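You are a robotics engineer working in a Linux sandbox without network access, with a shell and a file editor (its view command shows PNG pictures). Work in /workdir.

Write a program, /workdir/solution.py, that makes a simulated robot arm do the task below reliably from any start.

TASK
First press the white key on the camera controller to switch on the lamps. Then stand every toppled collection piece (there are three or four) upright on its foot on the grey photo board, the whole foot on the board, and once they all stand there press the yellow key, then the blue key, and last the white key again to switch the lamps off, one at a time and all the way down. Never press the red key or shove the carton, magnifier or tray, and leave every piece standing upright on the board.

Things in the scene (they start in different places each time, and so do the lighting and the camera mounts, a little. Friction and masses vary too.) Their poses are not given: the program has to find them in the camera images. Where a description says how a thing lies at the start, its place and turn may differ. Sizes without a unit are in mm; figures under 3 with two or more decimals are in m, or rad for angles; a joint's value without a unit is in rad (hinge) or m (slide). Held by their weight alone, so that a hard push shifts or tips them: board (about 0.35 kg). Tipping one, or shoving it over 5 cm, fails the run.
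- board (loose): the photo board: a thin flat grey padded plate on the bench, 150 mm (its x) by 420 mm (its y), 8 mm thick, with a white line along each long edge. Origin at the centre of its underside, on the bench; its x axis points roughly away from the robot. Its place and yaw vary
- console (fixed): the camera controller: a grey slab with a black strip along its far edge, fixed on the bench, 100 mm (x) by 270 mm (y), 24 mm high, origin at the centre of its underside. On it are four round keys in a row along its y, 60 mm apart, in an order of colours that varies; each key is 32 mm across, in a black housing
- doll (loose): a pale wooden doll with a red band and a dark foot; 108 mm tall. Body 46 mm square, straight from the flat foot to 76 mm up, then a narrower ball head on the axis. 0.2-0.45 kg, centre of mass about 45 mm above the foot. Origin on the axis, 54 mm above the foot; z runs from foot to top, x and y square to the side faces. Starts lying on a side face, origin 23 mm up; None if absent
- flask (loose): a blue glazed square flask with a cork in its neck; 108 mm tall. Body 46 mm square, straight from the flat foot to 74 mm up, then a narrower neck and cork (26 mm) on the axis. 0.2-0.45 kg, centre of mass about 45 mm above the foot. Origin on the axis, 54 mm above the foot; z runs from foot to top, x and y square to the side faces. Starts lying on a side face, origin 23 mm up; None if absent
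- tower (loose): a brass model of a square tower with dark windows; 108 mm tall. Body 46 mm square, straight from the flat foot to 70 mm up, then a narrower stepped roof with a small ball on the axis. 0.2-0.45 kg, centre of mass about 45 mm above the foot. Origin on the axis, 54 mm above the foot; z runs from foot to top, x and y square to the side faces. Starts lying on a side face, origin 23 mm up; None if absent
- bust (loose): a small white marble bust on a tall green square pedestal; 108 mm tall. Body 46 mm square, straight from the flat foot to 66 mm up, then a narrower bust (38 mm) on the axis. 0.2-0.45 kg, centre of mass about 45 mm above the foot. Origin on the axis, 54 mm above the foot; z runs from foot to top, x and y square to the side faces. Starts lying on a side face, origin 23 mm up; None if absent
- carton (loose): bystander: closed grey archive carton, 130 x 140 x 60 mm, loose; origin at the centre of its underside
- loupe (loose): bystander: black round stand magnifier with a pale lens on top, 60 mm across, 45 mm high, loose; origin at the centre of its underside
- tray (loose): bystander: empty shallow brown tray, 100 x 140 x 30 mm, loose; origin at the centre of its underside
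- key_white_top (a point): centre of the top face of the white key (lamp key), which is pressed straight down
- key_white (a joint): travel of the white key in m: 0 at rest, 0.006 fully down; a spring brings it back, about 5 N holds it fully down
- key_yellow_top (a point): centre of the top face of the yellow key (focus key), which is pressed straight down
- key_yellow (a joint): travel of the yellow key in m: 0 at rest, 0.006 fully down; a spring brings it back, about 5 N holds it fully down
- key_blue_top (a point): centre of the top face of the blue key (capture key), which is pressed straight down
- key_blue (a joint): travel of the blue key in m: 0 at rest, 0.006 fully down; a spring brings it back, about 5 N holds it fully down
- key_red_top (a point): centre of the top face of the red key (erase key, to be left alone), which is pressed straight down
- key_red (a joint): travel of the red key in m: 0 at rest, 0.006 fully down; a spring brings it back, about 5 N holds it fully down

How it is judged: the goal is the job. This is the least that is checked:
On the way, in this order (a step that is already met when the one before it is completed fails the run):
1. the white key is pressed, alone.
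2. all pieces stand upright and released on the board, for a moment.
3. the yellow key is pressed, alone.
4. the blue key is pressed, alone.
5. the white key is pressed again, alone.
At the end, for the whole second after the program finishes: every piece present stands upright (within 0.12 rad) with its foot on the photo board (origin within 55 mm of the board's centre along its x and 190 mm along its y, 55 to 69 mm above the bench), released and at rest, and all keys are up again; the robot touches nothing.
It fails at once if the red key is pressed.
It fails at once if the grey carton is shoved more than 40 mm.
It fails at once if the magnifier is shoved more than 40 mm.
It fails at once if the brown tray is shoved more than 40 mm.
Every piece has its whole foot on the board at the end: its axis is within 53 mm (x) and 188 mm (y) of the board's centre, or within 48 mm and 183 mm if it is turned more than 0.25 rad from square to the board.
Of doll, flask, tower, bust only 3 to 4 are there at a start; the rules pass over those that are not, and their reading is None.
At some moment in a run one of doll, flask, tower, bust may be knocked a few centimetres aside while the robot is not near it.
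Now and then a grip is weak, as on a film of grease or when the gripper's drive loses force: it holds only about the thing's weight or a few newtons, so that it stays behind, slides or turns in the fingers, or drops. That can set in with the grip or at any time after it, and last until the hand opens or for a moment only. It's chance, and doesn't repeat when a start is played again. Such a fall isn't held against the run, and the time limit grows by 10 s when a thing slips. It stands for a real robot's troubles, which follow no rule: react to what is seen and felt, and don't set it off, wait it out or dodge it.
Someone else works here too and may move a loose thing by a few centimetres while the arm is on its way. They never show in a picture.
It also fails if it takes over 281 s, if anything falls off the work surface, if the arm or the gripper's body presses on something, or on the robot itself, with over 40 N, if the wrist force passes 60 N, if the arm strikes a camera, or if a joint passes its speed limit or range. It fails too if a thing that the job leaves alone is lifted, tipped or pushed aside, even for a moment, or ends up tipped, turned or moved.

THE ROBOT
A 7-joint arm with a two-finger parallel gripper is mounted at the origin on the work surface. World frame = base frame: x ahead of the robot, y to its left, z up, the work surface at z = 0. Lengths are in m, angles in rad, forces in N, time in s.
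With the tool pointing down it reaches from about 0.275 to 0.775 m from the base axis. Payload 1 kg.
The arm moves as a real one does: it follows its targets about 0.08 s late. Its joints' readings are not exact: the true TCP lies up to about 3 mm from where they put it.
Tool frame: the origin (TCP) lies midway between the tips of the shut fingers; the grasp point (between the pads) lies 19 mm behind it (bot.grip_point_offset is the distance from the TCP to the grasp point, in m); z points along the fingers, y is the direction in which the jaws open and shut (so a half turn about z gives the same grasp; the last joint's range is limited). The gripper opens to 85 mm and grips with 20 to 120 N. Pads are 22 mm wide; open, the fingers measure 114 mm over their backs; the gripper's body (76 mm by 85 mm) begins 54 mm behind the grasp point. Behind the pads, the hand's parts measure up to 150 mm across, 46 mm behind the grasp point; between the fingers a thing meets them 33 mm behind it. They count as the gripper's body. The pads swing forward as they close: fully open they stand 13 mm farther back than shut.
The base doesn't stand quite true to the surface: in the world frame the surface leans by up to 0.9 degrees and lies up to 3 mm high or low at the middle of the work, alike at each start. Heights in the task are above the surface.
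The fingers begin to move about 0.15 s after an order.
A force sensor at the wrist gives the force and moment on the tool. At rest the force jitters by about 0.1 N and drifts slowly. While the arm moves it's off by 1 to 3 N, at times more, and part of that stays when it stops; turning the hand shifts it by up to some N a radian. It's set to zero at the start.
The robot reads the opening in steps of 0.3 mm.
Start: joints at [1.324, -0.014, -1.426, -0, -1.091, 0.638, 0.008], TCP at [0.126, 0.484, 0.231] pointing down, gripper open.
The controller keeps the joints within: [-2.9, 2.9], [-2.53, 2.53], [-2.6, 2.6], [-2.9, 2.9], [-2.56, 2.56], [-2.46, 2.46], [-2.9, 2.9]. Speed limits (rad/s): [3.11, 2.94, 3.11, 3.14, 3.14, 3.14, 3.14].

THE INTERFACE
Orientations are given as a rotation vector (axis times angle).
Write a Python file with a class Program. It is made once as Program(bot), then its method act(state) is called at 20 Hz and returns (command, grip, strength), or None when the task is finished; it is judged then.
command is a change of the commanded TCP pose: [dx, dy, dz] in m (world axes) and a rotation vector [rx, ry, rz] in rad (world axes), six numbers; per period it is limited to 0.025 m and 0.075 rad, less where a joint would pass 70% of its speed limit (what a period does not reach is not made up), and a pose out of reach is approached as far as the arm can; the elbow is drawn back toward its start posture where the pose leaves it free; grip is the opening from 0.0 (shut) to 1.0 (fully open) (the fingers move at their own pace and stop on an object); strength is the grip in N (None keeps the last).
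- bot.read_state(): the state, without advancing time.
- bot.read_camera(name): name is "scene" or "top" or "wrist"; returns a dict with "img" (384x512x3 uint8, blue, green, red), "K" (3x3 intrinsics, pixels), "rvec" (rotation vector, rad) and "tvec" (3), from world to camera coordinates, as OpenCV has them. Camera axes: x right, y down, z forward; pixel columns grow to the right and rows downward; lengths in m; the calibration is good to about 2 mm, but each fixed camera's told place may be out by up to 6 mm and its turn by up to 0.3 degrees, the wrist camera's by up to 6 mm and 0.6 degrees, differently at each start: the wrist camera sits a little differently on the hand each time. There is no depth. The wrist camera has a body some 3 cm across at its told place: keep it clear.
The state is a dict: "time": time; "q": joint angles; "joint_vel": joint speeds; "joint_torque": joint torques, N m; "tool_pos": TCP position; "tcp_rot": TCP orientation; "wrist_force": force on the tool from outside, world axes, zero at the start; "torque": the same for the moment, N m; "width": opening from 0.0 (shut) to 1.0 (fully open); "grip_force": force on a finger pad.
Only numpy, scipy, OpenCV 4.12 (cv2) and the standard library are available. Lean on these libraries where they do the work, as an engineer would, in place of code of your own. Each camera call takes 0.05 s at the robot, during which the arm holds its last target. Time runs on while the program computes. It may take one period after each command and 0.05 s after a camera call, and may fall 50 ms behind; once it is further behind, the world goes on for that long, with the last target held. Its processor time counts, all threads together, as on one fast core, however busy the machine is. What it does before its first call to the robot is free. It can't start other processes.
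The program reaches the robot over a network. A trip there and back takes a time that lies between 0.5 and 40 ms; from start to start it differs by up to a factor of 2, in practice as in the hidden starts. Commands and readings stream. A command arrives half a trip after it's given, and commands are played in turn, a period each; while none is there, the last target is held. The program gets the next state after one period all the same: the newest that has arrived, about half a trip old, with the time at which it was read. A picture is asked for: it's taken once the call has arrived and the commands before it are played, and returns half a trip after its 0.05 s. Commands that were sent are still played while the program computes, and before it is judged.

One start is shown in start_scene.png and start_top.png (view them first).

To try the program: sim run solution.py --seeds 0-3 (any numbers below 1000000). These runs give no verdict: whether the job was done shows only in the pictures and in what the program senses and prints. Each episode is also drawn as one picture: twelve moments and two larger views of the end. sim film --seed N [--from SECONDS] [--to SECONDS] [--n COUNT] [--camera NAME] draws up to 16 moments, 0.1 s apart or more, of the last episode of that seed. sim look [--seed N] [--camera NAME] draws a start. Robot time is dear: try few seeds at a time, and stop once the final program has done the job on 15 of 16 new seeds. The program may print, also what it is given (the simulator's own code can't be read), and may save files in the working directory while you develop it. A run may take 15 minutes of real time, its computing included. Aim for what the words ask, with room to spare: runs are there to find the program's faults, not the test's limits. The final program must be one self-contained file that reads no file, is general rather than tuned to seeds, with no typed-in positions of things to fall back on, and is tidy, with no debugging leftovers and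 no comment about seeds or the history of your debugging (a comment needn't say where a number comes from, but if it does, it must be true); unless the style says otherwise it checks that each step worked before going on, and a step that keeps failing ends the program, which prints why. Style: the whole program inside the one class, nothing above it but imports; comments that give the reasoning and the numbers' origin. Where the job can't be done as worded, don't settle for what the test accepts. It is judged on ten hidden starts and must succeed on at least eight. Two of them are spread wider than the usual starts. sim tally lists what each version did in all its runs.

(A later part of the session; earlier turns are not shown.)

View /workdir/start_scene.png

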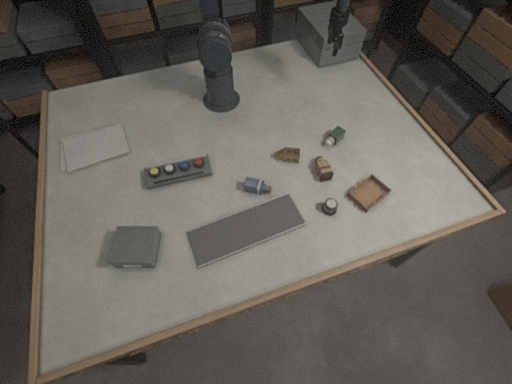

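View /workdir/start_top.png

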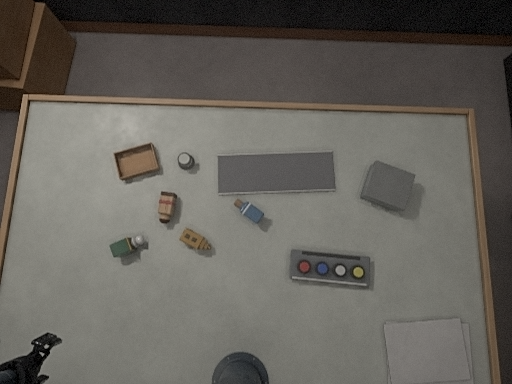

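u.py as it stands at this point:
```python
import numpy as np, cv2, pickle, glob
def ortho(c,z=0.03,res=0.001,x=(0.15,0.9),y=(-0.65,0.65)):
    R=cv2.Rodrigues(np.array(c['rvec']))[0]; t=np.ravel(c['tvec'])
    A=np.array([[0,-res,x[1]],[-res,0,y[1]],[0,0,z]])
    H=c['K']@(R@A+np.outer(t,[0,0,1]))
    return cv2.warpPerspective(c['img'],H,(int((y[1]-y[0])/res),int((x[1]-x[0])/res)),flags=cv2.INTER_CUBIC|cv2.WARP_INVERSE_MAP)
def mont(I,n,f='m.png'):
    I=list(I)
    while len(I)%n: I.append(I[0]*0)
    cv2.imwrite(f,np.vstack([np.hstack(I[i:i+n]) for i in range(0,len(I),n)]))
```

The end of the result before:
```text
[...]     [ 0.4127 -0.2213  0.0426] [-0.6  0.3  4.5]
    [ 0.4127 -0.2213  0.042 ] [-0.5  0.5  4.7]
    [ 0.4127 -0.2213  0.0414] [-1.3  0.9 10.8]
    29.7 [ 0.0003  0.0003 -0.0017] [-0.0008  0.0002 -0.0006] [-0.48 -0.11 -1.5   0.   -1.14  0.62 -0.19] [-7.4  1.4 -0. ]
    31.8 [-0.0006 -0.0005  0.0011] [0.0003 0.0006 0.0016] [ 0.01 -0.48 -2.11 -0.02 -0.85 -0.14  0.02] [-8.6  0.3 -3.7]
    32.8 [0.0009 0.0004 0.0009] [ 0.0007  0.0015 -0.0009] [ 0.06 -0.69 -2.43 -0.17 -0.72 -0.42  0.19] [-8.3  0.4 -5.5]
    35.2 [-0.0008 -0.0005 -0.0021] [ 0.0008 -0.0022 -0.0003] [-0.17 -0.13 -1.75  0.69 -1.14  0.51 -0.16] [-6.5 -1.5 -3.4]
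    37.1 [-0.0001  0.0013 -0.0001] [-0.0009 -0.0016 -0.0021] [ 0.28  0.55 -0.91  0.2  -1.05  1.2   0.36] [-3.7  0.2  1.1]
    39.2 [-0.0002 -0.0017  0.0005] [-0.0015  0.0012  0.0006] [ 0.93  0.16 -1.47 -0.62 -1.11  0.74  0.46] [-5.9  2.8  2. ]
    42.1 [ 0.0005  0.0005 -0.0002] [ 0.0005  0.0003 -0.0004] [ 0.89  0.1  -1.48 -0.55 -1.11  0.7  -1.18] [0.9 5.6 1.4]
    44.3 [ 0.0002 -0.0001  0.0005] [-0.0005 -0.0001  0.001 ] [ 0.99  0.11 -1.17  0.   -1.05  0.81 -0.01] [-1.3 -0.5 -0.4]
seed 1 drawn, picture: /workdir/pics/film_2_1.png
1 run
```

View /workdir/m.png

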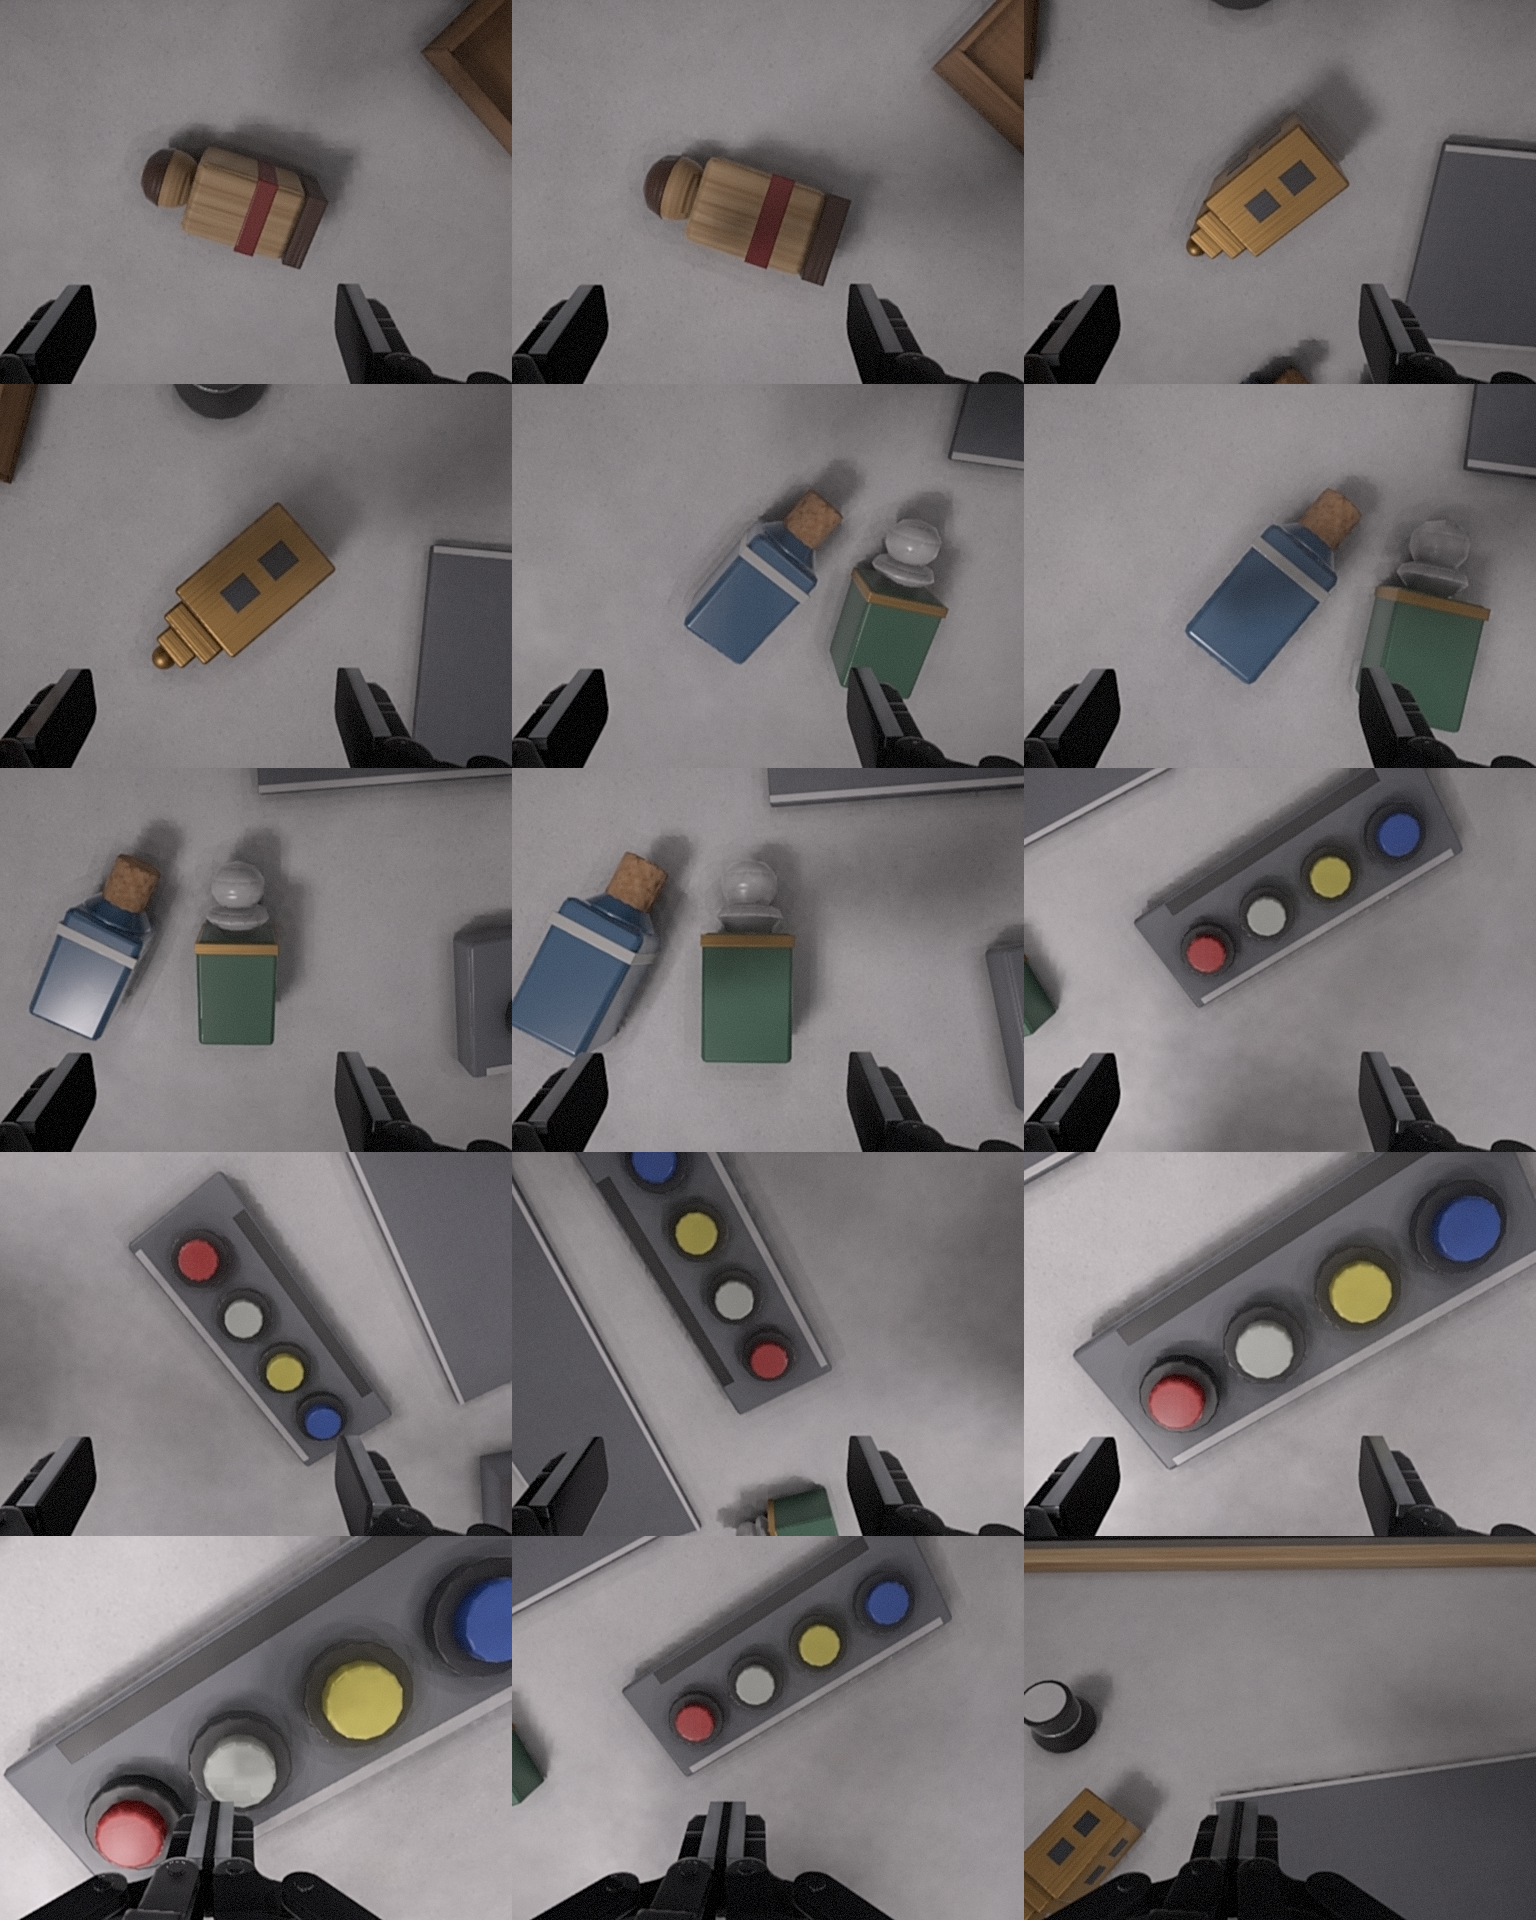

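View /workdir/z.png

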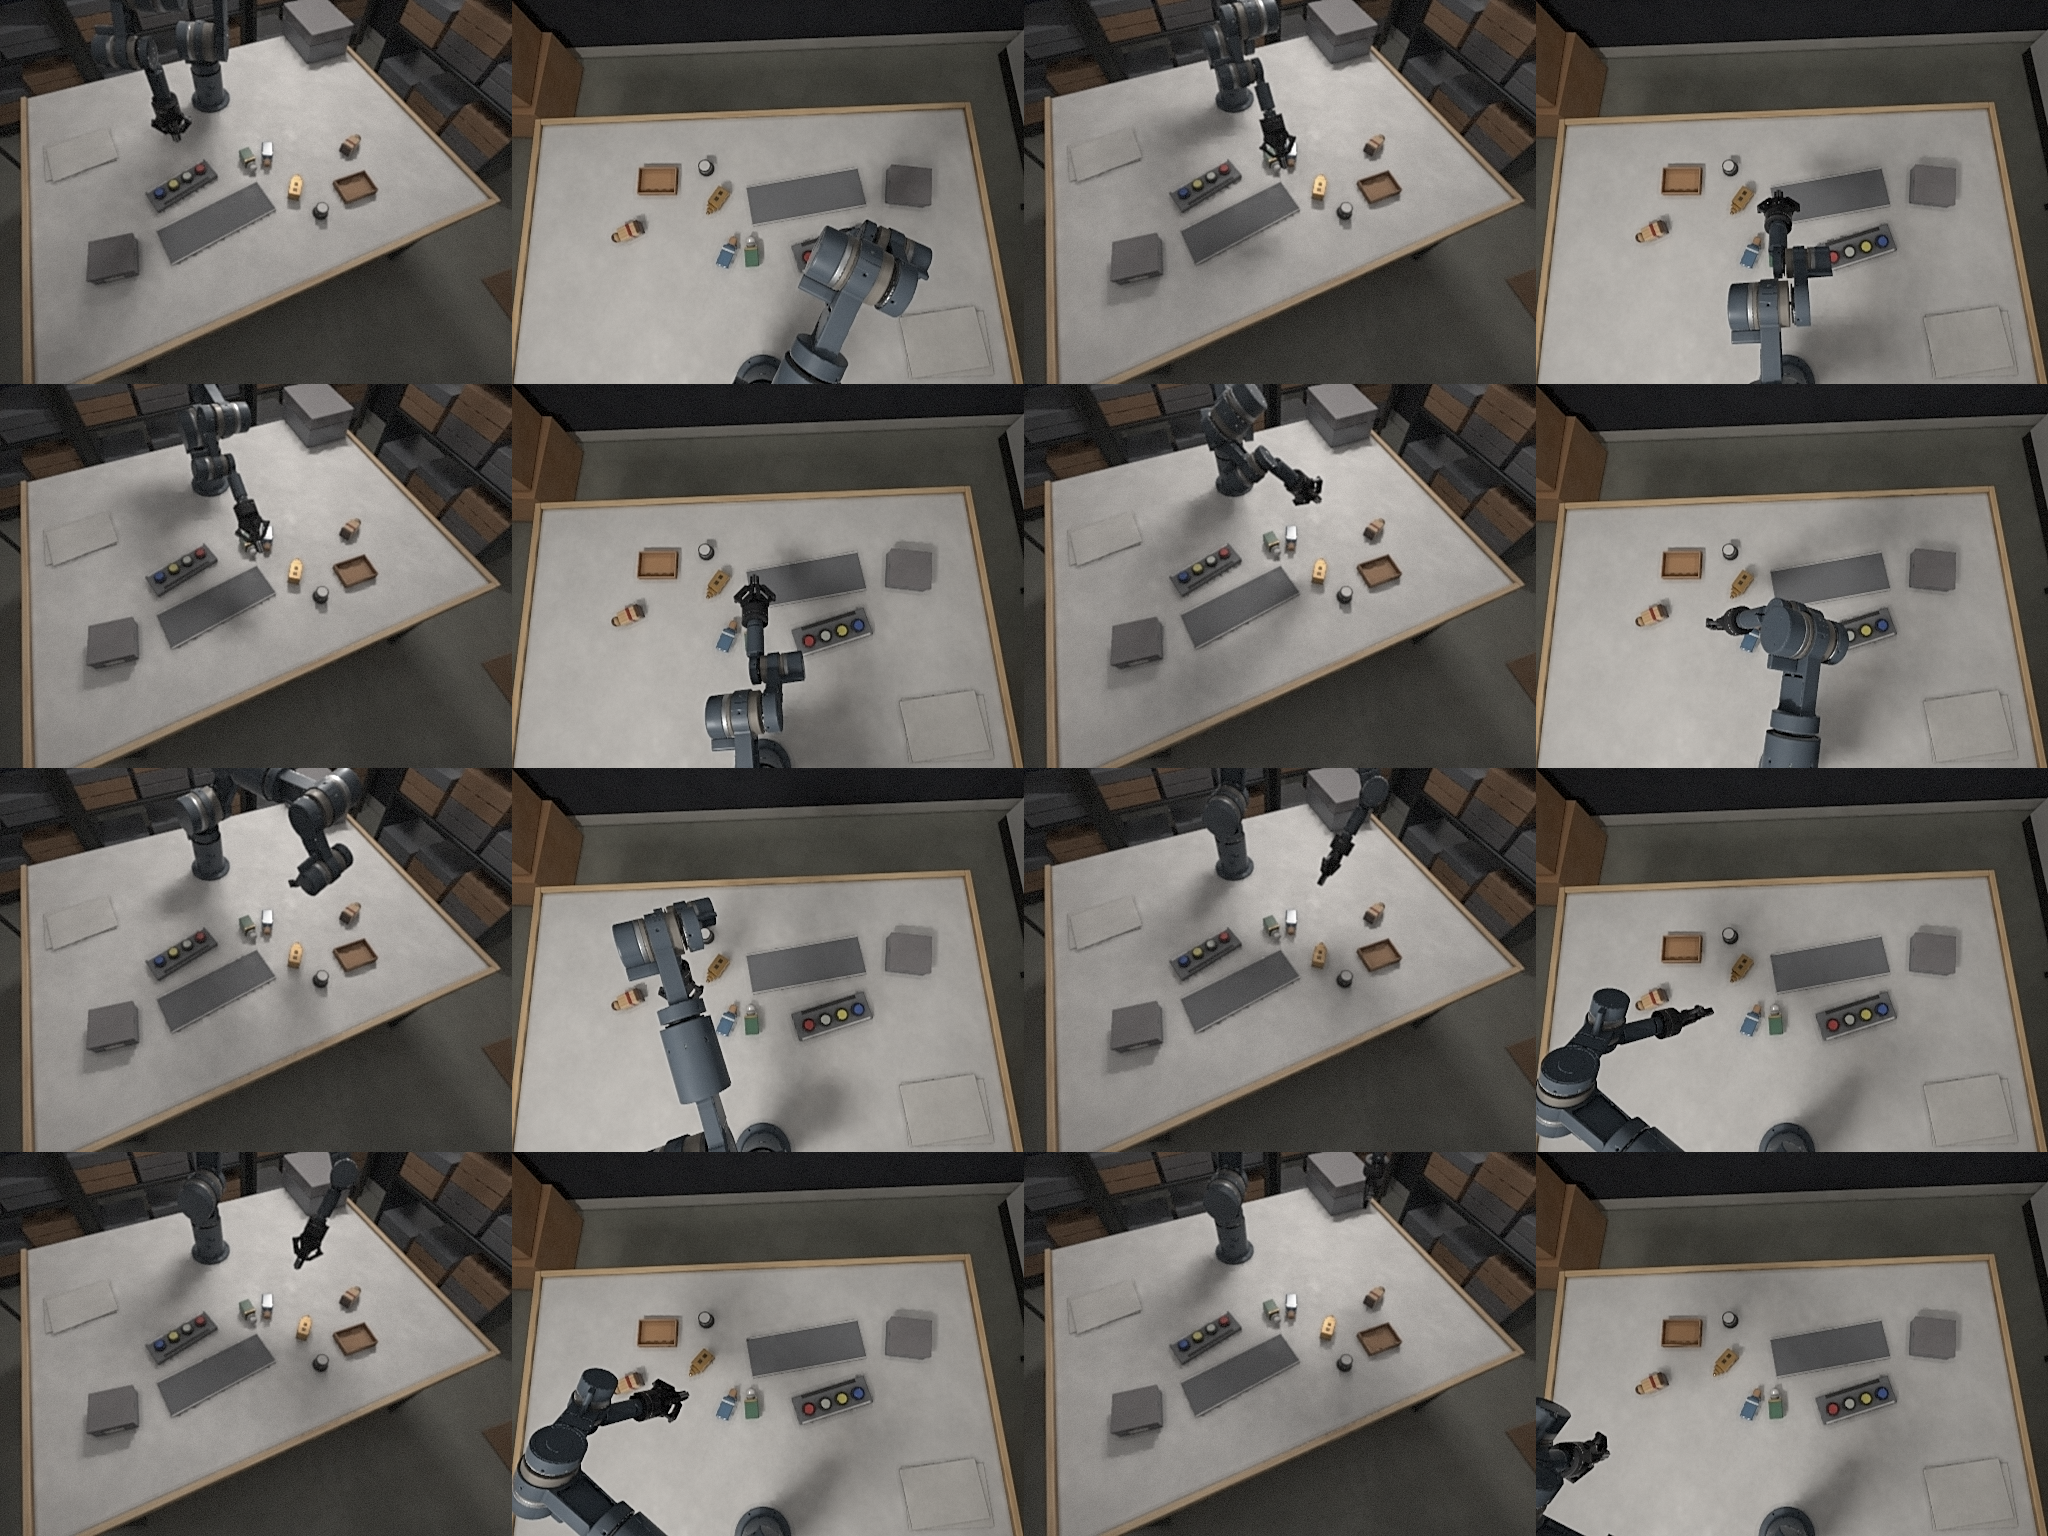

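```bash
cd /workdir; cat > k.py <<'E'
from u import *
from scipy.spatial.transform import Rotation as Ro
from scipy.optimize import least_squares
np.set_printoptions(suppress=True,precision=4,linewidth=150)
L,I=pickle.load(open('d/explore.pkl','rb'))
Q=np.array([l[0]['q'] for l in L]);P=np.array([l[0]['tool_pos'] for l in L]);R=Ro.from_rotvec([l[0]['tcp_rot'] for l in L])
import itertools
def fk(x,Q,ax):
    r=Ro.identity(len(Q));p=np.zeros((len(Q),3))
    off=[(0,0,0),(x[0],0,x[1]),(x[2],0,x[3]),(x[4],x[5],0),(x[6],0,x[7]),(x[8],0,x[9]),(x[10],x[11],x[12])]
    for i in range(7):
        p=p+r.apply(off[i]); r=r*Ro.from_rotvec(np.outer(Q[:,i],ax[i]))
    return p,r*Ro.from_euler('z',x[13])
for s4,s7 in itertools.product((1,-1),(1,-1)):
    ax=np.array([(0,0,1),(0,1,0),(0,-1,0),(0,0,s4),(0,-1,0),(0,1,0),(0,0,s7)])
    def f(x):
        p,r=fk(x,Q,ax); return np.r_[(p-P).ravel(),(r*R.inv()).as_rotvec().ravel()]
    o=least_squares(f,np.r_[np.zeros(13),3.]); print(s4,s7,o.x,np.abs(o.fun).max())
for t,st,c in I[:14]:
    c=c['wrist'];Rc=cv2.Rodrigues(c['rvec'])[0];o=-Rc.T@np.ravel(c['tvec']);T=Ro.from_rotvec(st['tcp_rot'])
    print(T.inv().apply(o-st['tool_pos']),(T.inv()*Ro.from_matrix(Rc.T)).as_rotvec())
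for st,c in L[40:85]+L[455:520]: print(round(st['time'],3),st['tool_pos'],c[:3],st['q'],st['wrist_force'].round(1),round(st['width'],3),round(st['grip_force'],1))
E
python3 k.py
```

View /workdir/pics/film_2_1.png

```text
1 1 [ 0.      0.289  -0.      0.292  -0.      0.0078 -0.      0.4312  0.      0.1314 -0.     -0.0116  0.3124  3.1416] 1.0312931064682116e-15
1 -1 [-0.      0.289  -0.      0.292  -0.      0.0078 -0.      0.4312  0.      0.1314 -0.     -0.0116  0.3124  3.0996] 3.1367492460196
-1 1 [ 0.175   0.2508  0.0607  0.396   0.8014 -0.0211 -0.6193  0.3232 -0.1241 -0.0797  0.1317  0.0184  0.4141  3.1707] 1.3610312751479123
-1 -1 [ 0.175   0.2508  0.0607  0.396   0.8014 -0.0211 -0.6193  0.3232 -0.1241 -0.0797  0.1317  0.0184  0.4141  3.1533] 3.1325823560684314
[ 0.085   0.0072 -0.1433] [-0.2612 -0.2615  1.5565]
[ 0.085   0.0072 -0.1433] [-0.2612 -0.2615  1.5565]
[ 0.085   0.0072 -0.1433] [-0.2612 -0.2615  1.5564]
[ 0.085   0.0072 -0.1433] [-0.2612 -0.2615  1.5565]
[ 0.085   0.0072 -0.1434] [-0.2611 -0.2615  1.5565]
[ 0.085   0.0072 -0.1433] [-0.2613 -0.2617  1.5564]
[ 0.085   0.0072 -0.1433] [-0.2612 -0.2614  1.5565]
[ 0.085   0.0072 -0.1434] [-0.2611 -0.2614  1.5565]
[ 0.0849  0.0072 -0.1433] [-0.2613 -0.2616  1.5564]
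[ 0.085   0.0072 -0.1433] [-0.2613 -0.2615  1.5565]
[ 0.085   0.0072 -0.1433] [-0.2612 -0.2615  1.5565]
[ 0.085   0.0072 -0.1433] [-0.2612 -0.2615  1.5565]
[ 0.085   0.0072 -0.1433] [-0.2612 -0.2615  1.5565]
[ 0.085   0.0072 -0.1433] [-0.2612 -0.2614  1.5565]
2.2 [0.5131 0.4629 0.1304] [0. 0. 0.] [ 0.7394  0.6012 -0.9586  0.0001 -0.7842  0.7956  0.0036] [-2.  -0.7 -0.7] 1.0 0.0
2.25 [0.5145 0.4631 0.1301] [0. 0. 0.] [ 0.7383  0.6049 -0.9545  0.     -0.7823  0.7979  0.0045] [-1.9 -0.6 -0.2] 1.0 0.0
2.3 [0.5147 0.4632 0.1302] [0. 0. 0.] [ 0.7382  0.6059 -0.9532  0.0001 -0.7816  0.7991  0.0049] [-2.6 -0.3 -0.1] 1.0 0.0
2.35 [0.5147 0.4631 0.1302] [0. 0. 0.] [ 0.7382  0.6059 -0.9532  0.0001 -0.7814  0.7997  0.0052] [-2.9 -0.6 -0.2] 1.0 0.0
2.4 [0.5146 0.4631 0.1302] [0. 0. 0.] [ 0.7382  0.6059 -0.9532  0.0001 -0.7813  0.8     0.0053] [-3.  -0.7  0.1] 1.0 0.0
2.45 [0.5146 0.4631 0.1302] [0. 0. 0.] [ 0.7382  0.6059 -0.9532  0.     -0.7811  0.8002  0.0054] [-2.9 -0.5  0. ] 1.0 0.0
2.5 [0.5146 0.4631 0.1302] [0. 0. 0.] [ 0.7382  0.6059 -0.9532  0.0001 -0.781   0.8004  0.0055] [-2.9 -0.6 -0. ] 1.0 0.0
2.55 [0.5146 0.4631 0.1302] [0. 0. 0.] [ 0.7382  0.6059 -0.9532  0.0001 -0.7808  0.8006  0.0055] [-3.  -0.6 -0.2] 1.0 0.0
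2.6 [0.5146 0.4631 0.1302] [-0.0007 -0.0006 -0.0011] [ 0.7382  0.6059 -0.9532  0.0001 -0.7807  0.8007  0.0056] [-2.9 -0.7 -0.3] 1.0 0.0
2.867 [0.5146 0.4631 0.1303] [-0.002  -0.0017 -0.0031] [ 0.7382  0.6059 -0.9532  0.0001 -0.7805  0.801   0.0057] [-3.1 -0.4 -0.1] 1.0 0.0
2.917 [0.5147 0.4632 0.1301] [-0.003  -0.0027 -0.0047] [ 0.7382  0.6043 -0.9556  0.0001 -0.7805  0.7983  0.0057] [-3.5 -1.1  0.1] 1.0 0.0
2.967 [0.5168 0.4651 0.1291] [-0.0037 -0.0033 -0.0058] [ 0.7382  0.5908 -0.9754  0.     -0.7805  0.7708  0.0058] [-2.9 -0.3  0.8] 1.0 0.0
3.017 [0.5183 0.4665 0.1266] [-0.0039 -0.0035 -0.0061] [ 0.7382  0.5565 -1.0258  0.     -0.7816  0.7147  0.006 ] [-1.1  0.4  0.6] 1.0 0.0
3.067 [0.5163 0.4646 0.1219] [-0.0037 -0.0033 -0.0058] [ 0.7382  0.5014 -1.107   0.     -0.7852  0.6395  0.0063] [-2.5 -0.1  0.1] 1.0 0.0
3.117 [0.5113 0.4601 0.1157] [-0.003  -0.0027 -0.0047] [ 0.7382  0.4332 -1.2081  0.     -0.7876  0.5548  0.0067] [-1.7 -1.3  0.2] 1.0 0.0
3.167 [0.5048 0.4542 0.1089] [-0.002  -0.0017 -0.0031] [ 0.7383  0.3618 -1.3139  0.0001 -0.7879  0.4705  0.0072] [-3.4 -1.1 -0.4] 1.0 0.0
3.217 [0.4974 0.4478 0.102 ] [-0.0007 -0.0006 -0.0011] [ 0.7386  0.297  -1.4102  0.     -0.7879  0.3962  0.0077] [-3.3 -1.6 -2.1] 1.0 0.0
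3.267 [0.4909 0.4422 0.096 ] [0. 0. 0.] [ 0.739   0.2464 -1.486   0.0001 -0.7867  0.3396  0.0082] [-4.8 -2.4 -2.6] 1.0 0.0
3.317 [0.4867 0.4387 0.0922] [0. 0. 0.] [ 0.7394  0.2149 -1.5334  0.0001 -0.7844  0.3057  0.0085] [-5.3 -2.7 -2.7] 1.0 0.0
3.367 [0.4852 0.4375 0.091 ] [0. 0. 0.] [ 0.7395  0.2026 -1.5514  0.0001 -0.7831  0.2925  0.0086] [-5.3 -2.7 -2.4] 1.0 0.0
3.417 [0.4871 0.439  0.0925] [0. 0. 0.] [ 0.7396  0.2024 -1.5501 -0.0005 -0.782   0.2884  0.0087] [-3.3 -1.7 -1.7] 1.0 0.0
3.467 [0.4903 0.4416 0.0956] [0. 0. 0.] [ 0.7398  0.2046 -1.5432 -0.0014 -0.7808  0.2858  0.0087] [-3.4 -1.5 -1.1] 1.0 0.0
3.517 [0.4927 0.4438 0.0981] [0. 0. 0.] [ 0.74    0.2072 -1.5367 -0.002  -0.7803  0.2844  0.0087] [-4.1 -1.2 -0.8] 1.0 0.0
3.567 [0.4937 0.4448 0.0989] [0. 0. 0.] [ 0.7403  0.2092 -1.5333 -0.0022 -0.7803  0.2837  0.0088] [-3.5 -1.4 -1.4] 1.0 0.0
3.617 [0.4937 0.445  0.0985] [0. 0. 0.] [ 0.7405  0.2103 -1.5329 -0.0024 -0.7803  0.2834  0.0088] [-3.5 -1.8 -2.1] 1.0 0.0
3.667 [0.4936 0.445  0.0981] [ 0.0003 -0.0007  0.0001] [ 0.7408  0.2109 -1.5329 -0.0025 -0.7803  0.2832  0.0088] [-3.8 -1.6 -1.8] 1.0 0.0
3.925 [0.4934 0.4452 0.0977] [ 0.0009 -0.0021  0.0002] [ 0.7414  0.211  -1.5337 -0.003  -0.7803  0.2819  0.0088] [-3.8 -1.5 -1.5] 1.0 0.0
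3.975 [0.4931 0.4448 0.097 ] [ 0.0015 -0.0035  0.0004] [ 0.7413  0.211  -1.5347 -0.003  -0.7803  0.2819  0.0088] [-4.  -1.5 -1.8] 1.0 0.0
4.025 [0.4928 0.4445 0.0965] [ 0.002  -0.0049  0.0005] [ 0.7413  0.211  -1.5356 -0.003  -0.7803  0.2818  0.0088] [-4.7 -1.2 -1.6] 1.0 0.0
4.075 [0.4933 0.443  0.0962] [ 0.0026 -0.0062  0.0007] [ 0.7392  0.211  -1.5358 -0.003  -0.7817  0.2818  0.0088] [-4.2 -0.3 -1.5] 1.0 0.0
4.125 [0.4944 0.439  0.0954] [ 0.0031 -0.0075  0.0008] [ 0.7335  0.211  -1.5357 -0.003  -0.7848  0.284   0.0088] [-4.1 -1.  -1. ] 1.0 0.0
4.175 [0.4958 0.4321 0.0941] [ 0.0036 -0.0087  0.0009] [ 0.7243  0.211  -1.5357 -0.003  -0.7888  0.2903  0.0088] [-3.9 -1.  -1. ] 1.0 0.0
4.225 [0.4977 0.4236 0.0926] [ 0.0041 -0.0098  0.0011] [ 0.712   0.211  -1.5356 -0.0018 -0.7937  0.2976  0.0079] [-3.5 -1.8 -2.2] 1.0 0.0
4.275 [0.5001 0.4147 0.092 ] [ 0.0045 -0.0108  0.0012] [ 0.6974  0.211  -1.5337  0.0013 -0.7992  0.306   0.0066] [-3.3 -1.1 -1.8] 1.0 0.0
4.325 [0.5038 0.4054 0.0928] [ 0.0048 -0.0117  0.0013] [ 0.6807  0.211  -1.5294  0.0047 -0.8049  0.3154  0.0053] [-4.1 -1.3 -1.5] 1.0 0.0
4.375 [0.5085 0.3955 0.0946] [ 0.0052 -0.0125  0.0013] [ 0.6626  0.211  -1.5231  0.0073 -0.8106  0.3257  0.0041] [-3.4 -1.3  0.1] 1.0 0.0
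4.425 [0.5137 0.3847 0.0971] [ 0.0055 -0.0131  0.0014] [ 0.643   0.211  -1.5156  0.0095 -0.8167  0.3373  0.0029] [-4.1 -2.2 -0.1] 1.0 0.0
4.475 [0.5191 0.3731 0.0999] [ 0.0057 -0.0137  0.0015] [ 0.6221  0.211  -1.5072  0.0117 -0.823   0.3502  0.0016] [-4.1 -1.  -0.9] 1.0 0.0
4.525 [0.5248 0.3608 0.1031] [ 0.0059 -0.0141  0.0015] [ 0.5998  0.2117 -1.4975  0.0138 -0.8293  0.3644  0.0004] [-2.5 -0.5 -0.4] 1.0 0.0
4.575 [0.5307 0.3477 0.1057] [ 0.006  -0.0144  0.0015] [ 0.5764  0.2145 -1.4863  0.0155 -0.8355  0.3797 -0.0008] [-3.3 -1.3  0.6] 1.0 0.0
4.625 [0.5366 0.334  0.1078] [ 0.006  -0.0145  0.0016] [ 0.5522  0.2196 -1.4735  0.0169 -0.8414  0.3961 -0.0018] [-2.6 -1.2 -0.5] 1.0 0.0
4.675 [0.5425 0.3197 0.1095] [ 0.006  -0.0145  0.0016] [ 0.5274  0.2267 -1.4593  0.0179 -0.8471  0.4134 -0.0027] [-3.9 -2.6 -1.3] 1.0 0.0
4.725 [0.5484 0.3052 0.111 ] [ 0.006  -0.0144  0.0015] [ 0.5022  0.2356 -1.4436  0.0184 -0.8522  0.4317 -0.0034] [-4.1 -1.5  0.2] 1.0 0.0
4.775 [0.5544 0.2906 0.1125] [ 0.0059 -0.0141  0.0015] [ 0.4769  0.2459 -1.4266  0.0185 -0.8568  0.4506 -0.0039] [-4.3 -1.7 -0.5] 1.0 0.0
4.825 [0.5604 0.2761 0.114 ] [ 0.0057 -0.0137  0.0015] [ 0.4519  0.2574 -1.4082  0.0185 -0.8607  0.47   -0.0042] [-4.6 -0.4 -1.2] 1.0 0.0
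25.475 [ 0.4126 -0.2215  0.0694] [0. 0. 0.] [-0.4841 -0.0152 -1.7653 -0.0005 -1.0148  0.3766 -0.185 ] [-7.4  1.7  0. ] 0.0 0.0
25.525 [ 0.4126 -0.2215  0.0694] [0. 0. 0.] [-0.4841 -0.0152 -1.7653 -0.0005 -1.0148  0.3767 -0.185 ] [-7.4  1.6 -0.1] 0.0 0.0
25.575 [ 0.4126 -0.2215  0.0695] [0. 0. 0.] [-0.4841 -0.0153 -1.7653 -0.0005 -1.0148  0.3767 -0.185 ] [-7.5  1.6 -0. ] 0.0 0.0
25.625 [ 0.4126 -0.2214  0.0695] [0. 0. 0.] [-0.4841 -0.0153 -1.7653 -0.0003 -1.0148  0.3767 -0.185 ] [-7.4  1.4 -0.2] 0.0 0.0
25.675 [ 0.4127 -0.2213  0.0695] [0. 0. 0.] [-0.4841 -0.0153 -1.7653  0.0002 -1.0147  0.3767 -0.185 ] [-7.5  1.6 -0.2] 0.0 0.0
25.725 [ 0.4129 -0.2213  0.0695] [ 0.      0.     -0.0006] [-0.4841 -0.0154 -1.7653  0.0003 -1.0144  0.3767 -0.185 ] [-7.2  1.6 -0.1] 0.0 0.0
25.992 [ 0.413  -0.2213  0.0696] [ 0.      0.     -0.0006] [-0.4841 -0.0154 -1.7653  0.0003 -1.0142  0.3767 -0.185 ] [-7.3  1.6  0. ] 0.0 0.0
26.042 [ 0.413  -0.2213  0.0696] [ 0.      0.     -0.0006] [-0.4841 -0.0154 -1.7653  0.0003 -1.0142  0.3767 -0.185 ] [-7.4  1.6  0. ] 0.0 0.0
26.092 [ 0.4133 -0.2215  0.0696] [ 0.      0.     -0.0006] [-0.4841 -0.0154 -1.7653  0.0003 -1.0135  0.3767 -0.185 ] [-7.1  1.4 -0.1] 0.0 0.0
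26.142 [ 0.4135 -0.2216  0.0696] [ 0.      0.     -0.0006] [-0.4841 -0.0154 -1.7653  0.0003 -1.0128  0.3767 -0.185 ] [-7.6  1.2 -0.3] 0.0 0.0
26.192 [ 0.4138 -0.2218  0.0697] [ 0.      0.     -0.0006] [-0.4842 -0.0154 -1.7653  0.0003 -1.0122  0.3767 -0.185 ] [-7.7  1.6 -0.3] 0.0 0.0
26.242 [ 0.4139 -0.222   0.0697] [ 0.      0.     -0.0006] [-0.4844 -0.0154 -1.7653  0.0003 -1.0116  0.3767 -0.185 ] [-7.2  1.6 -0.3] 0.0 0.0
26.292 [ 0.4141 -0.2222  0.0697] [ 0.      0.     -0.0006] [-0.4846 -0.0154 -1.7653  0.0003 -1.011   0.3766 -0.185 ] [-7.5  1.6 -0.2] 0.0 0.0
26.342 [ 0.4146 -0.2225  0.0698] [ 0.      0.     -0.0006] [-0.4847 -0.0154 -1.7653  0.0003 -1.0104  0.3756 -0.185 ] [-7.3  1.8 -0.3] 0.0 0.0
26.392 [ 0.4152 -0.2228  0.0697] [ 0.      0.     -0.0006] [-0.4848 -0.0154 -1.7655  0.0003 -1.0096  0.3742 -0.185 ] [-7.6  1.3 -0.1] 0.0 0.0
26.442 [ 0.4153 -0.2229  0.0692] [ 0.      0.     -0.0006] [-0.4848 -0.0151 -1.7663  0.0003 -1.0089  0.3732 -0.185 ] [-7.5  1.3  0. ] 0.0 0.0
26.492 [ 0.415  -0.2227  0.0681] [ 0.      0.     -0.0006] [-0.4848 -0.0141 -1.7678  0.0003 -1.0083  0.3722 -0.185 ] [-7.6  1.5 -0.5] 0.0 0.0
26.542 [ 0.4143 -0.2224  0.0666] [ 0.      0.     -0.0006] [-0.4848 -0.0126 -1.7694  0.0003 -1.0078  0.3714 -0.185 ] [-7.7  1.1 -0.3] 0.0 0.0
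26.592 [ 0.4137 -0.2221  0.0651] [ 0.      0.     -0.0006] [-0.4848 -0.0109 -1.7711  0.0003 -1.0072  0.3705 -0.185 ] [-7.8  2.  -0.5] 0.0 0.0
26.642 [ 0.4132 -0.2218  0.0637] [ 0.      0.     -0.0006] [-0.4848 -0.0094 -1.7725  0.0003 -1.0066  0.3697 -0.185 ] [-7.4  1.4  0.4] 0.0 0.0
26.692 [ 0.4129 -0.2217  0.0626] [ 0.      0.     -0.0006] [-0.4848 -0.008  -1.7736  0.0003 -1.0059  0.3689 -0.185 ] [-7.9  1.3  0.5] 0.0 0.0
26.742 [ 0.4128 -0.2216  0.0616] [ 0.      0.     -0.0006] [-0.4848 -0.0068 -1.7745  0.0003 -1.0052  0.3681 -0.185 ] [-7.6  1.1  0.2] 0.0 0.0
26.792 [ 0.4127 -0.2216  0.0609] [ 0.      0.     -0.0006] [-0.4848 -0.0058 -1.7752  0.0003 -1.0046  0.3673 -0.185 ] [-7.6  1.4  0.3] 0.0 0.0
26.842 [ 0.4127 -0.2215  0.0602] [ 0.      0.     -0.0006] [-0.4848 -0.0049 -1.7759  0.0004 -1.0039  0.3666 -0.185 ] [-7.8  1.2  0.3] 0.0 0.0
26.892 [ 0.4128 -0.2213  0.0595] [ 0.      0.     -0.0006] [-0.4848 -0.0041 -1.7766  0.0008 -1.0033  0.3658 -0.185 ] [-7.7  1.5  0.2] 0.0 0.0
26.942 [ 0.4127 -0.2213  0.0588] [ 0.      0.     -0.0006] [-0.4848 -0.0034 -1.7773  0.0009 -1.0026  0.3651 -0.185 ] [-7.7  1.5  0.1] 0.0 0.0
26.992 [ 0.4127 -0.2213  0.0582] [ 0.      0.     -0.0006] [-0.4848 -0.0027 -1.778   0.0009 -1.002   0.3643 -0.185 ] [-7.4  1.7  0.1] 0.0 0.0
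27.042 [ 0.4127 -0.2213  0.0575] [ 0.      0.     -0.0006] [-0.4848 -0.0019 -1.7787  0.0009 -1.0013  0.3636 -0.185 ] [-7.5  1.6  0.5] 0.0 0.0
27.092 [ 0.4127 -0.2213  0.0569] [ 0.      0.     -0.0006] [-0.4848 -0.0012 -1.7794  0.0009 -1.0007  0.3629 -0.185 ] [-7.5  1.4  0.1] 0.0 0.0
27.142 [ 0.4126 -0.2212  0.0563] [ 0.      0.     -0.0006] [-0.4848 -0.0004 -1.7801  0.0009 -1.      0.3622 -0.185 ] [-7.4  1.1  0. ] 0.0 0.0
27.192 [ 0.4126 -0.2212  0.0556] [ 0.      0.     -0.0006] [-0.4848  0.0003 -1.7807  0.0009 -0.9994  0.3615 -0.185 ] [-7.4  1.4  0.1] 0.0 0.0
27.242 [ 0.4126 -0.2212  0.055 ] [ 0.      0.     -0.0006] [-0.4848  0.001  -1.7814  0.0009 -0.9987  0.3608 -0.185 ] [-7.5  1.6  0.2] 0.0 0.0
27.292 [ 0.4126 -0.2212  0.0544] [ 0.      0.     -0.0006] [-0.4848  0.0017 -1.782   0.0009 -0.9981  0.3601 -0.185 ] [-7.5  1.5 -0.2] 0.0 0.0
27.342 [ 0.4126 -0.2212  0.0538] [ 0.      0.     -0.0006] [-0.4848  0.0024 -1.7827  0.0009 -0.9974  0.3594 -0.185 ] [-7.3  1.4  0.1] 0.0 0.0
27.392 [ 0.4126 -0.2212  0.0532] [ 0.      0.     -0.0006] [-0.4848  0.0032 -1.7833  0.0009 -0.9967  0.3587 -0.185 ] [-7.6  1.7  0.1] 0.0 0.0
27.442 [ 0.4126 -0.2212  0.0526] [ 0.      0.     -0.0006] [-0.4848  0.0039 -1.7839  0.0009 -0.9961  0.358  -0.185 ] [-7.7  1.7  0.1] 0.0 0.0
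27.492 [ 0.4126 -0.2212  0.052 ] [ 0.      0.     -0.0006] [-0.4848  0.0046 -1.7846  0.0009 -0.9954  0.3573 -0.185 ] [-7.7  1.2  0. ] 0.0 0.0
27.542 [ 0.4126 -0.2212  0.0514] [ 0.      0.     -0.0006] [-0.4848  0.0053 -1.7852  0.0009 -0.9948  0.3566 -0.185 ] [-7.2  1.4  0.2] 0.0 0.0
27.592 [ 0.4126 -0.2212  0.0508] [ 0.      0.     -0.0006] [-0.4848  0.006  -1.7858  0.0009 -0.9941  0.3559 -0.185 ] [-7.4  1.4  0.1] 0.0 0.0
27.642 [ 0.4126 -0.2212  0.0502] [ 0.      0.     -0.0006] [-0.4848  0.0068 -1.7865  0.0009 -0.9935  0.3552 -0.185 ] [-7.2  1.4 -0.2] 0.0 0.0
27.692 [ 0.4126 -0.2212  0.0496] [ 0.      0.     -0.0006] [-0.4848  0.0075 -1.7871  0.0009 -0.9928  0.3545 -0.185 ] [-7.4  1.3  0.4] 0.0 0.0
27.742 [ 0.4126 -0.2212  0.049 ] [ 0.      0.     -0.0006] [-0.4848  0.0083 -1.7877  0.0009 -0.9921  0.3539 -0.185 ] [-7.7  1.4  0.5] 0.0 0.0
27.792 [ 0.4126 -0.2212  0.0484] [ 0.      0.     -0.0006] [-0.4848  0.009  -1.7883  0.0009 -0.9915  0.3532 -0.185 ] [-7.6  1.5  0.6] 0.0 0.0
27.842 [ 0.4126 -0.2212  0.0478] [ 0.      0.     -0.0006] [-0.4848  0.0097 -1.7889  0.0009 -0.9908  0.3525 -0.185 ] [-7.4  1.6  0.3] 0.0 0.0
27.892 [ 0.4126 -0.2212  0.0472] [ 0.      0.     -0.0006] [-0.4848  0.0104 -1.7895  0.0009 -0.9902  0.3519 -0.185 ] [-7.5  1.8  1.4] 0.0 0.8
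27.942 [ 0.4126 -0.2212  0.0467] [ 0.      0.     -0.0006] [-0.4848  0.0111 -1.79    0.0009 -0.9896  0.3513 -0.185 ] [-7.7  1.9  1.9] 0.0 0.9
27.992 [ 0.4126 -0.2212  0.0462] [ 0.      0.     -0.0006] [-0.4848  0.0118 -1.7905  0.0009 -0.989   0.3507 -0.185 ] [-7.7  2.   2.3] 0.0 1.1
28.042 [ 0.4126 -0.2212  0.0456] [ 0.      0.     -0.0006] [-0.4848  0.0125 -1.7911  0.0009 -0.9883  0.35   -0.185 ] [-7.7  1.9  2.6] 0.0 1.2
28.092 [ 0.4126 -0.2213  0.045 ] [ 0.      0.     -0.0006] [-0.4848  0.0132 -1.7917  0.0009 -0.9877  0.3493 -0.185 ] [-7.6  1.9  3.1] 0.0 1.4
28.142 [ 0.4126 -0.2213  0.0444] [ 0.      0.     -0.0006] [-0.4848  0.014  -1.7923  0.0009 -0.987   0.3486 -0.185 ] [-7.6  2.   3.4] 0.0 1.6
28.192 [ 0.4127 -0.2212  0.0438] [ 0.      0.     -0.0006] [-0.4848  0.0148 -1.7929  0.0009 -0.9863  0.3479 -0.185 ] [-7.9  2.2  3.5] 0.0 1.8
28.242 [ 0.4126 -0.2212  0.0432] [ 0.      0.     -0.0006] [-0.4848  0.0155 -1.7935  0.0009 -0.9856  0.3472 -0.185 ] [-7.7  2.   3.9] 0.0 1.9
28.292 [ 0.4127 -0.2213  0.0426] [ 0.      0.     -0.0006] [-0.4848  0.0163 -1.7941  0.0009 -0.9849  0.3465 -0.185 ] [-7.7  1.8  4.4] 0.0 2.1
28.342 [ 0.4127 -0.2213  0.042 ] [ 0.      0.     -0.0006] [-0.4848  0.0171 -1.7947  0.0009 -0.9843  0.3459 -0.185 ] [-7.7  2.1  4.6] 0.0 2.3
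28.392 [ 0.4127 -0.2213  0.0414] [-0.     -0.      0.0014] [-0.4848  0.0178 -1.7952  0.0009 -0.9836  0.3452 -0.185 ] [-8.5  2.5 10.8] 0.0 5.5
28.442 [ 0.4127 -0.2213  0.0413] [-0.    -0.     0.004] [-0.4848  0.0182 -1.7952  0.0009 -0.9833  0.3453 -0.185 ] [-10.1   3.8  20. ] 0.0 9.9
28.492 [ 0.4127 -0.2213  0.0413] [-0.     -0.      0.0066] [-0.4848  0.0182 -1.7952  0.0009 -0.9833  0.3453 -0.185 ] [-10.2   3.8  20.2] 0.0 10.1
28.542 [ 0.4127 -0.2213  0.0413] [-0.    -0.     0.009] [-0.4848  0.0181 -1.7952  0.0009 -0.9833  0.3453 -0.185 ] [-10.1   3.6  19.8] 0.0 9.9
28.592 [ 0.4126 -0.2212  0.0422] [-0.     -0.      0.0111] [-0.4848  0.0166 -1.7947  0.0009 -0.9846  0.346  -0.185 ] [-4.1 -0.1  3.3] 0.0 2.1
28.642 [ 0.4115 -0.2207  0.046 ] [-0.     -0.      0.0129] [-0.4848  0.0114 -1.7911  0.0009 -0.9902  0.3522 -0.185 ] [-5.1 -1.3  0.7] 0.0 1.0
28.692 [ 0.4084 -0.219   0.0536] [-0.     -0.      0.0144] [-0.4848  0.002  -1.7831  0.0009 -1.0024  0.3674 -0.185 ] [-8.   1.4 -1.7] 0.0 0.0
28.742 [ 0.4072 -0.2184  0.0653] [-0.     -0.      0.0155] [-0.4848 -0.0112 -1.7701  0.0009 -1.016   0.3841 -0.185 ] [-8.7  1.7 -0.7] 0.0 0.0
28.792 [ 0.4087 -0.2191  0.0802] [-0.     -0.      0.0162] [-0.4848 -0.0267 -1.7526  0.0009 -1.0286  0.4005 -0.185 ] [-6.9  2.1  0.1] 0.0 0.0
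28.842 [ 0.4103 -0.22    0.0966] [-0.     -0.      0.0164] [-0.4848 -0.0422 -1.7322  0.0009 -1.0414  0.4189 -0.185 ] [-6.8  1.3  0.4] 0.0 0.0
28.892 [ 0.4113 -0.2205  0.1134] [-0.     -0.      0.0162] [-0.4848 -0.0566 -1.7099  0.0009 -1.0547  0.4396 -0.185 ] [-7.1  0.7  1. ] 0.0 0.0
```

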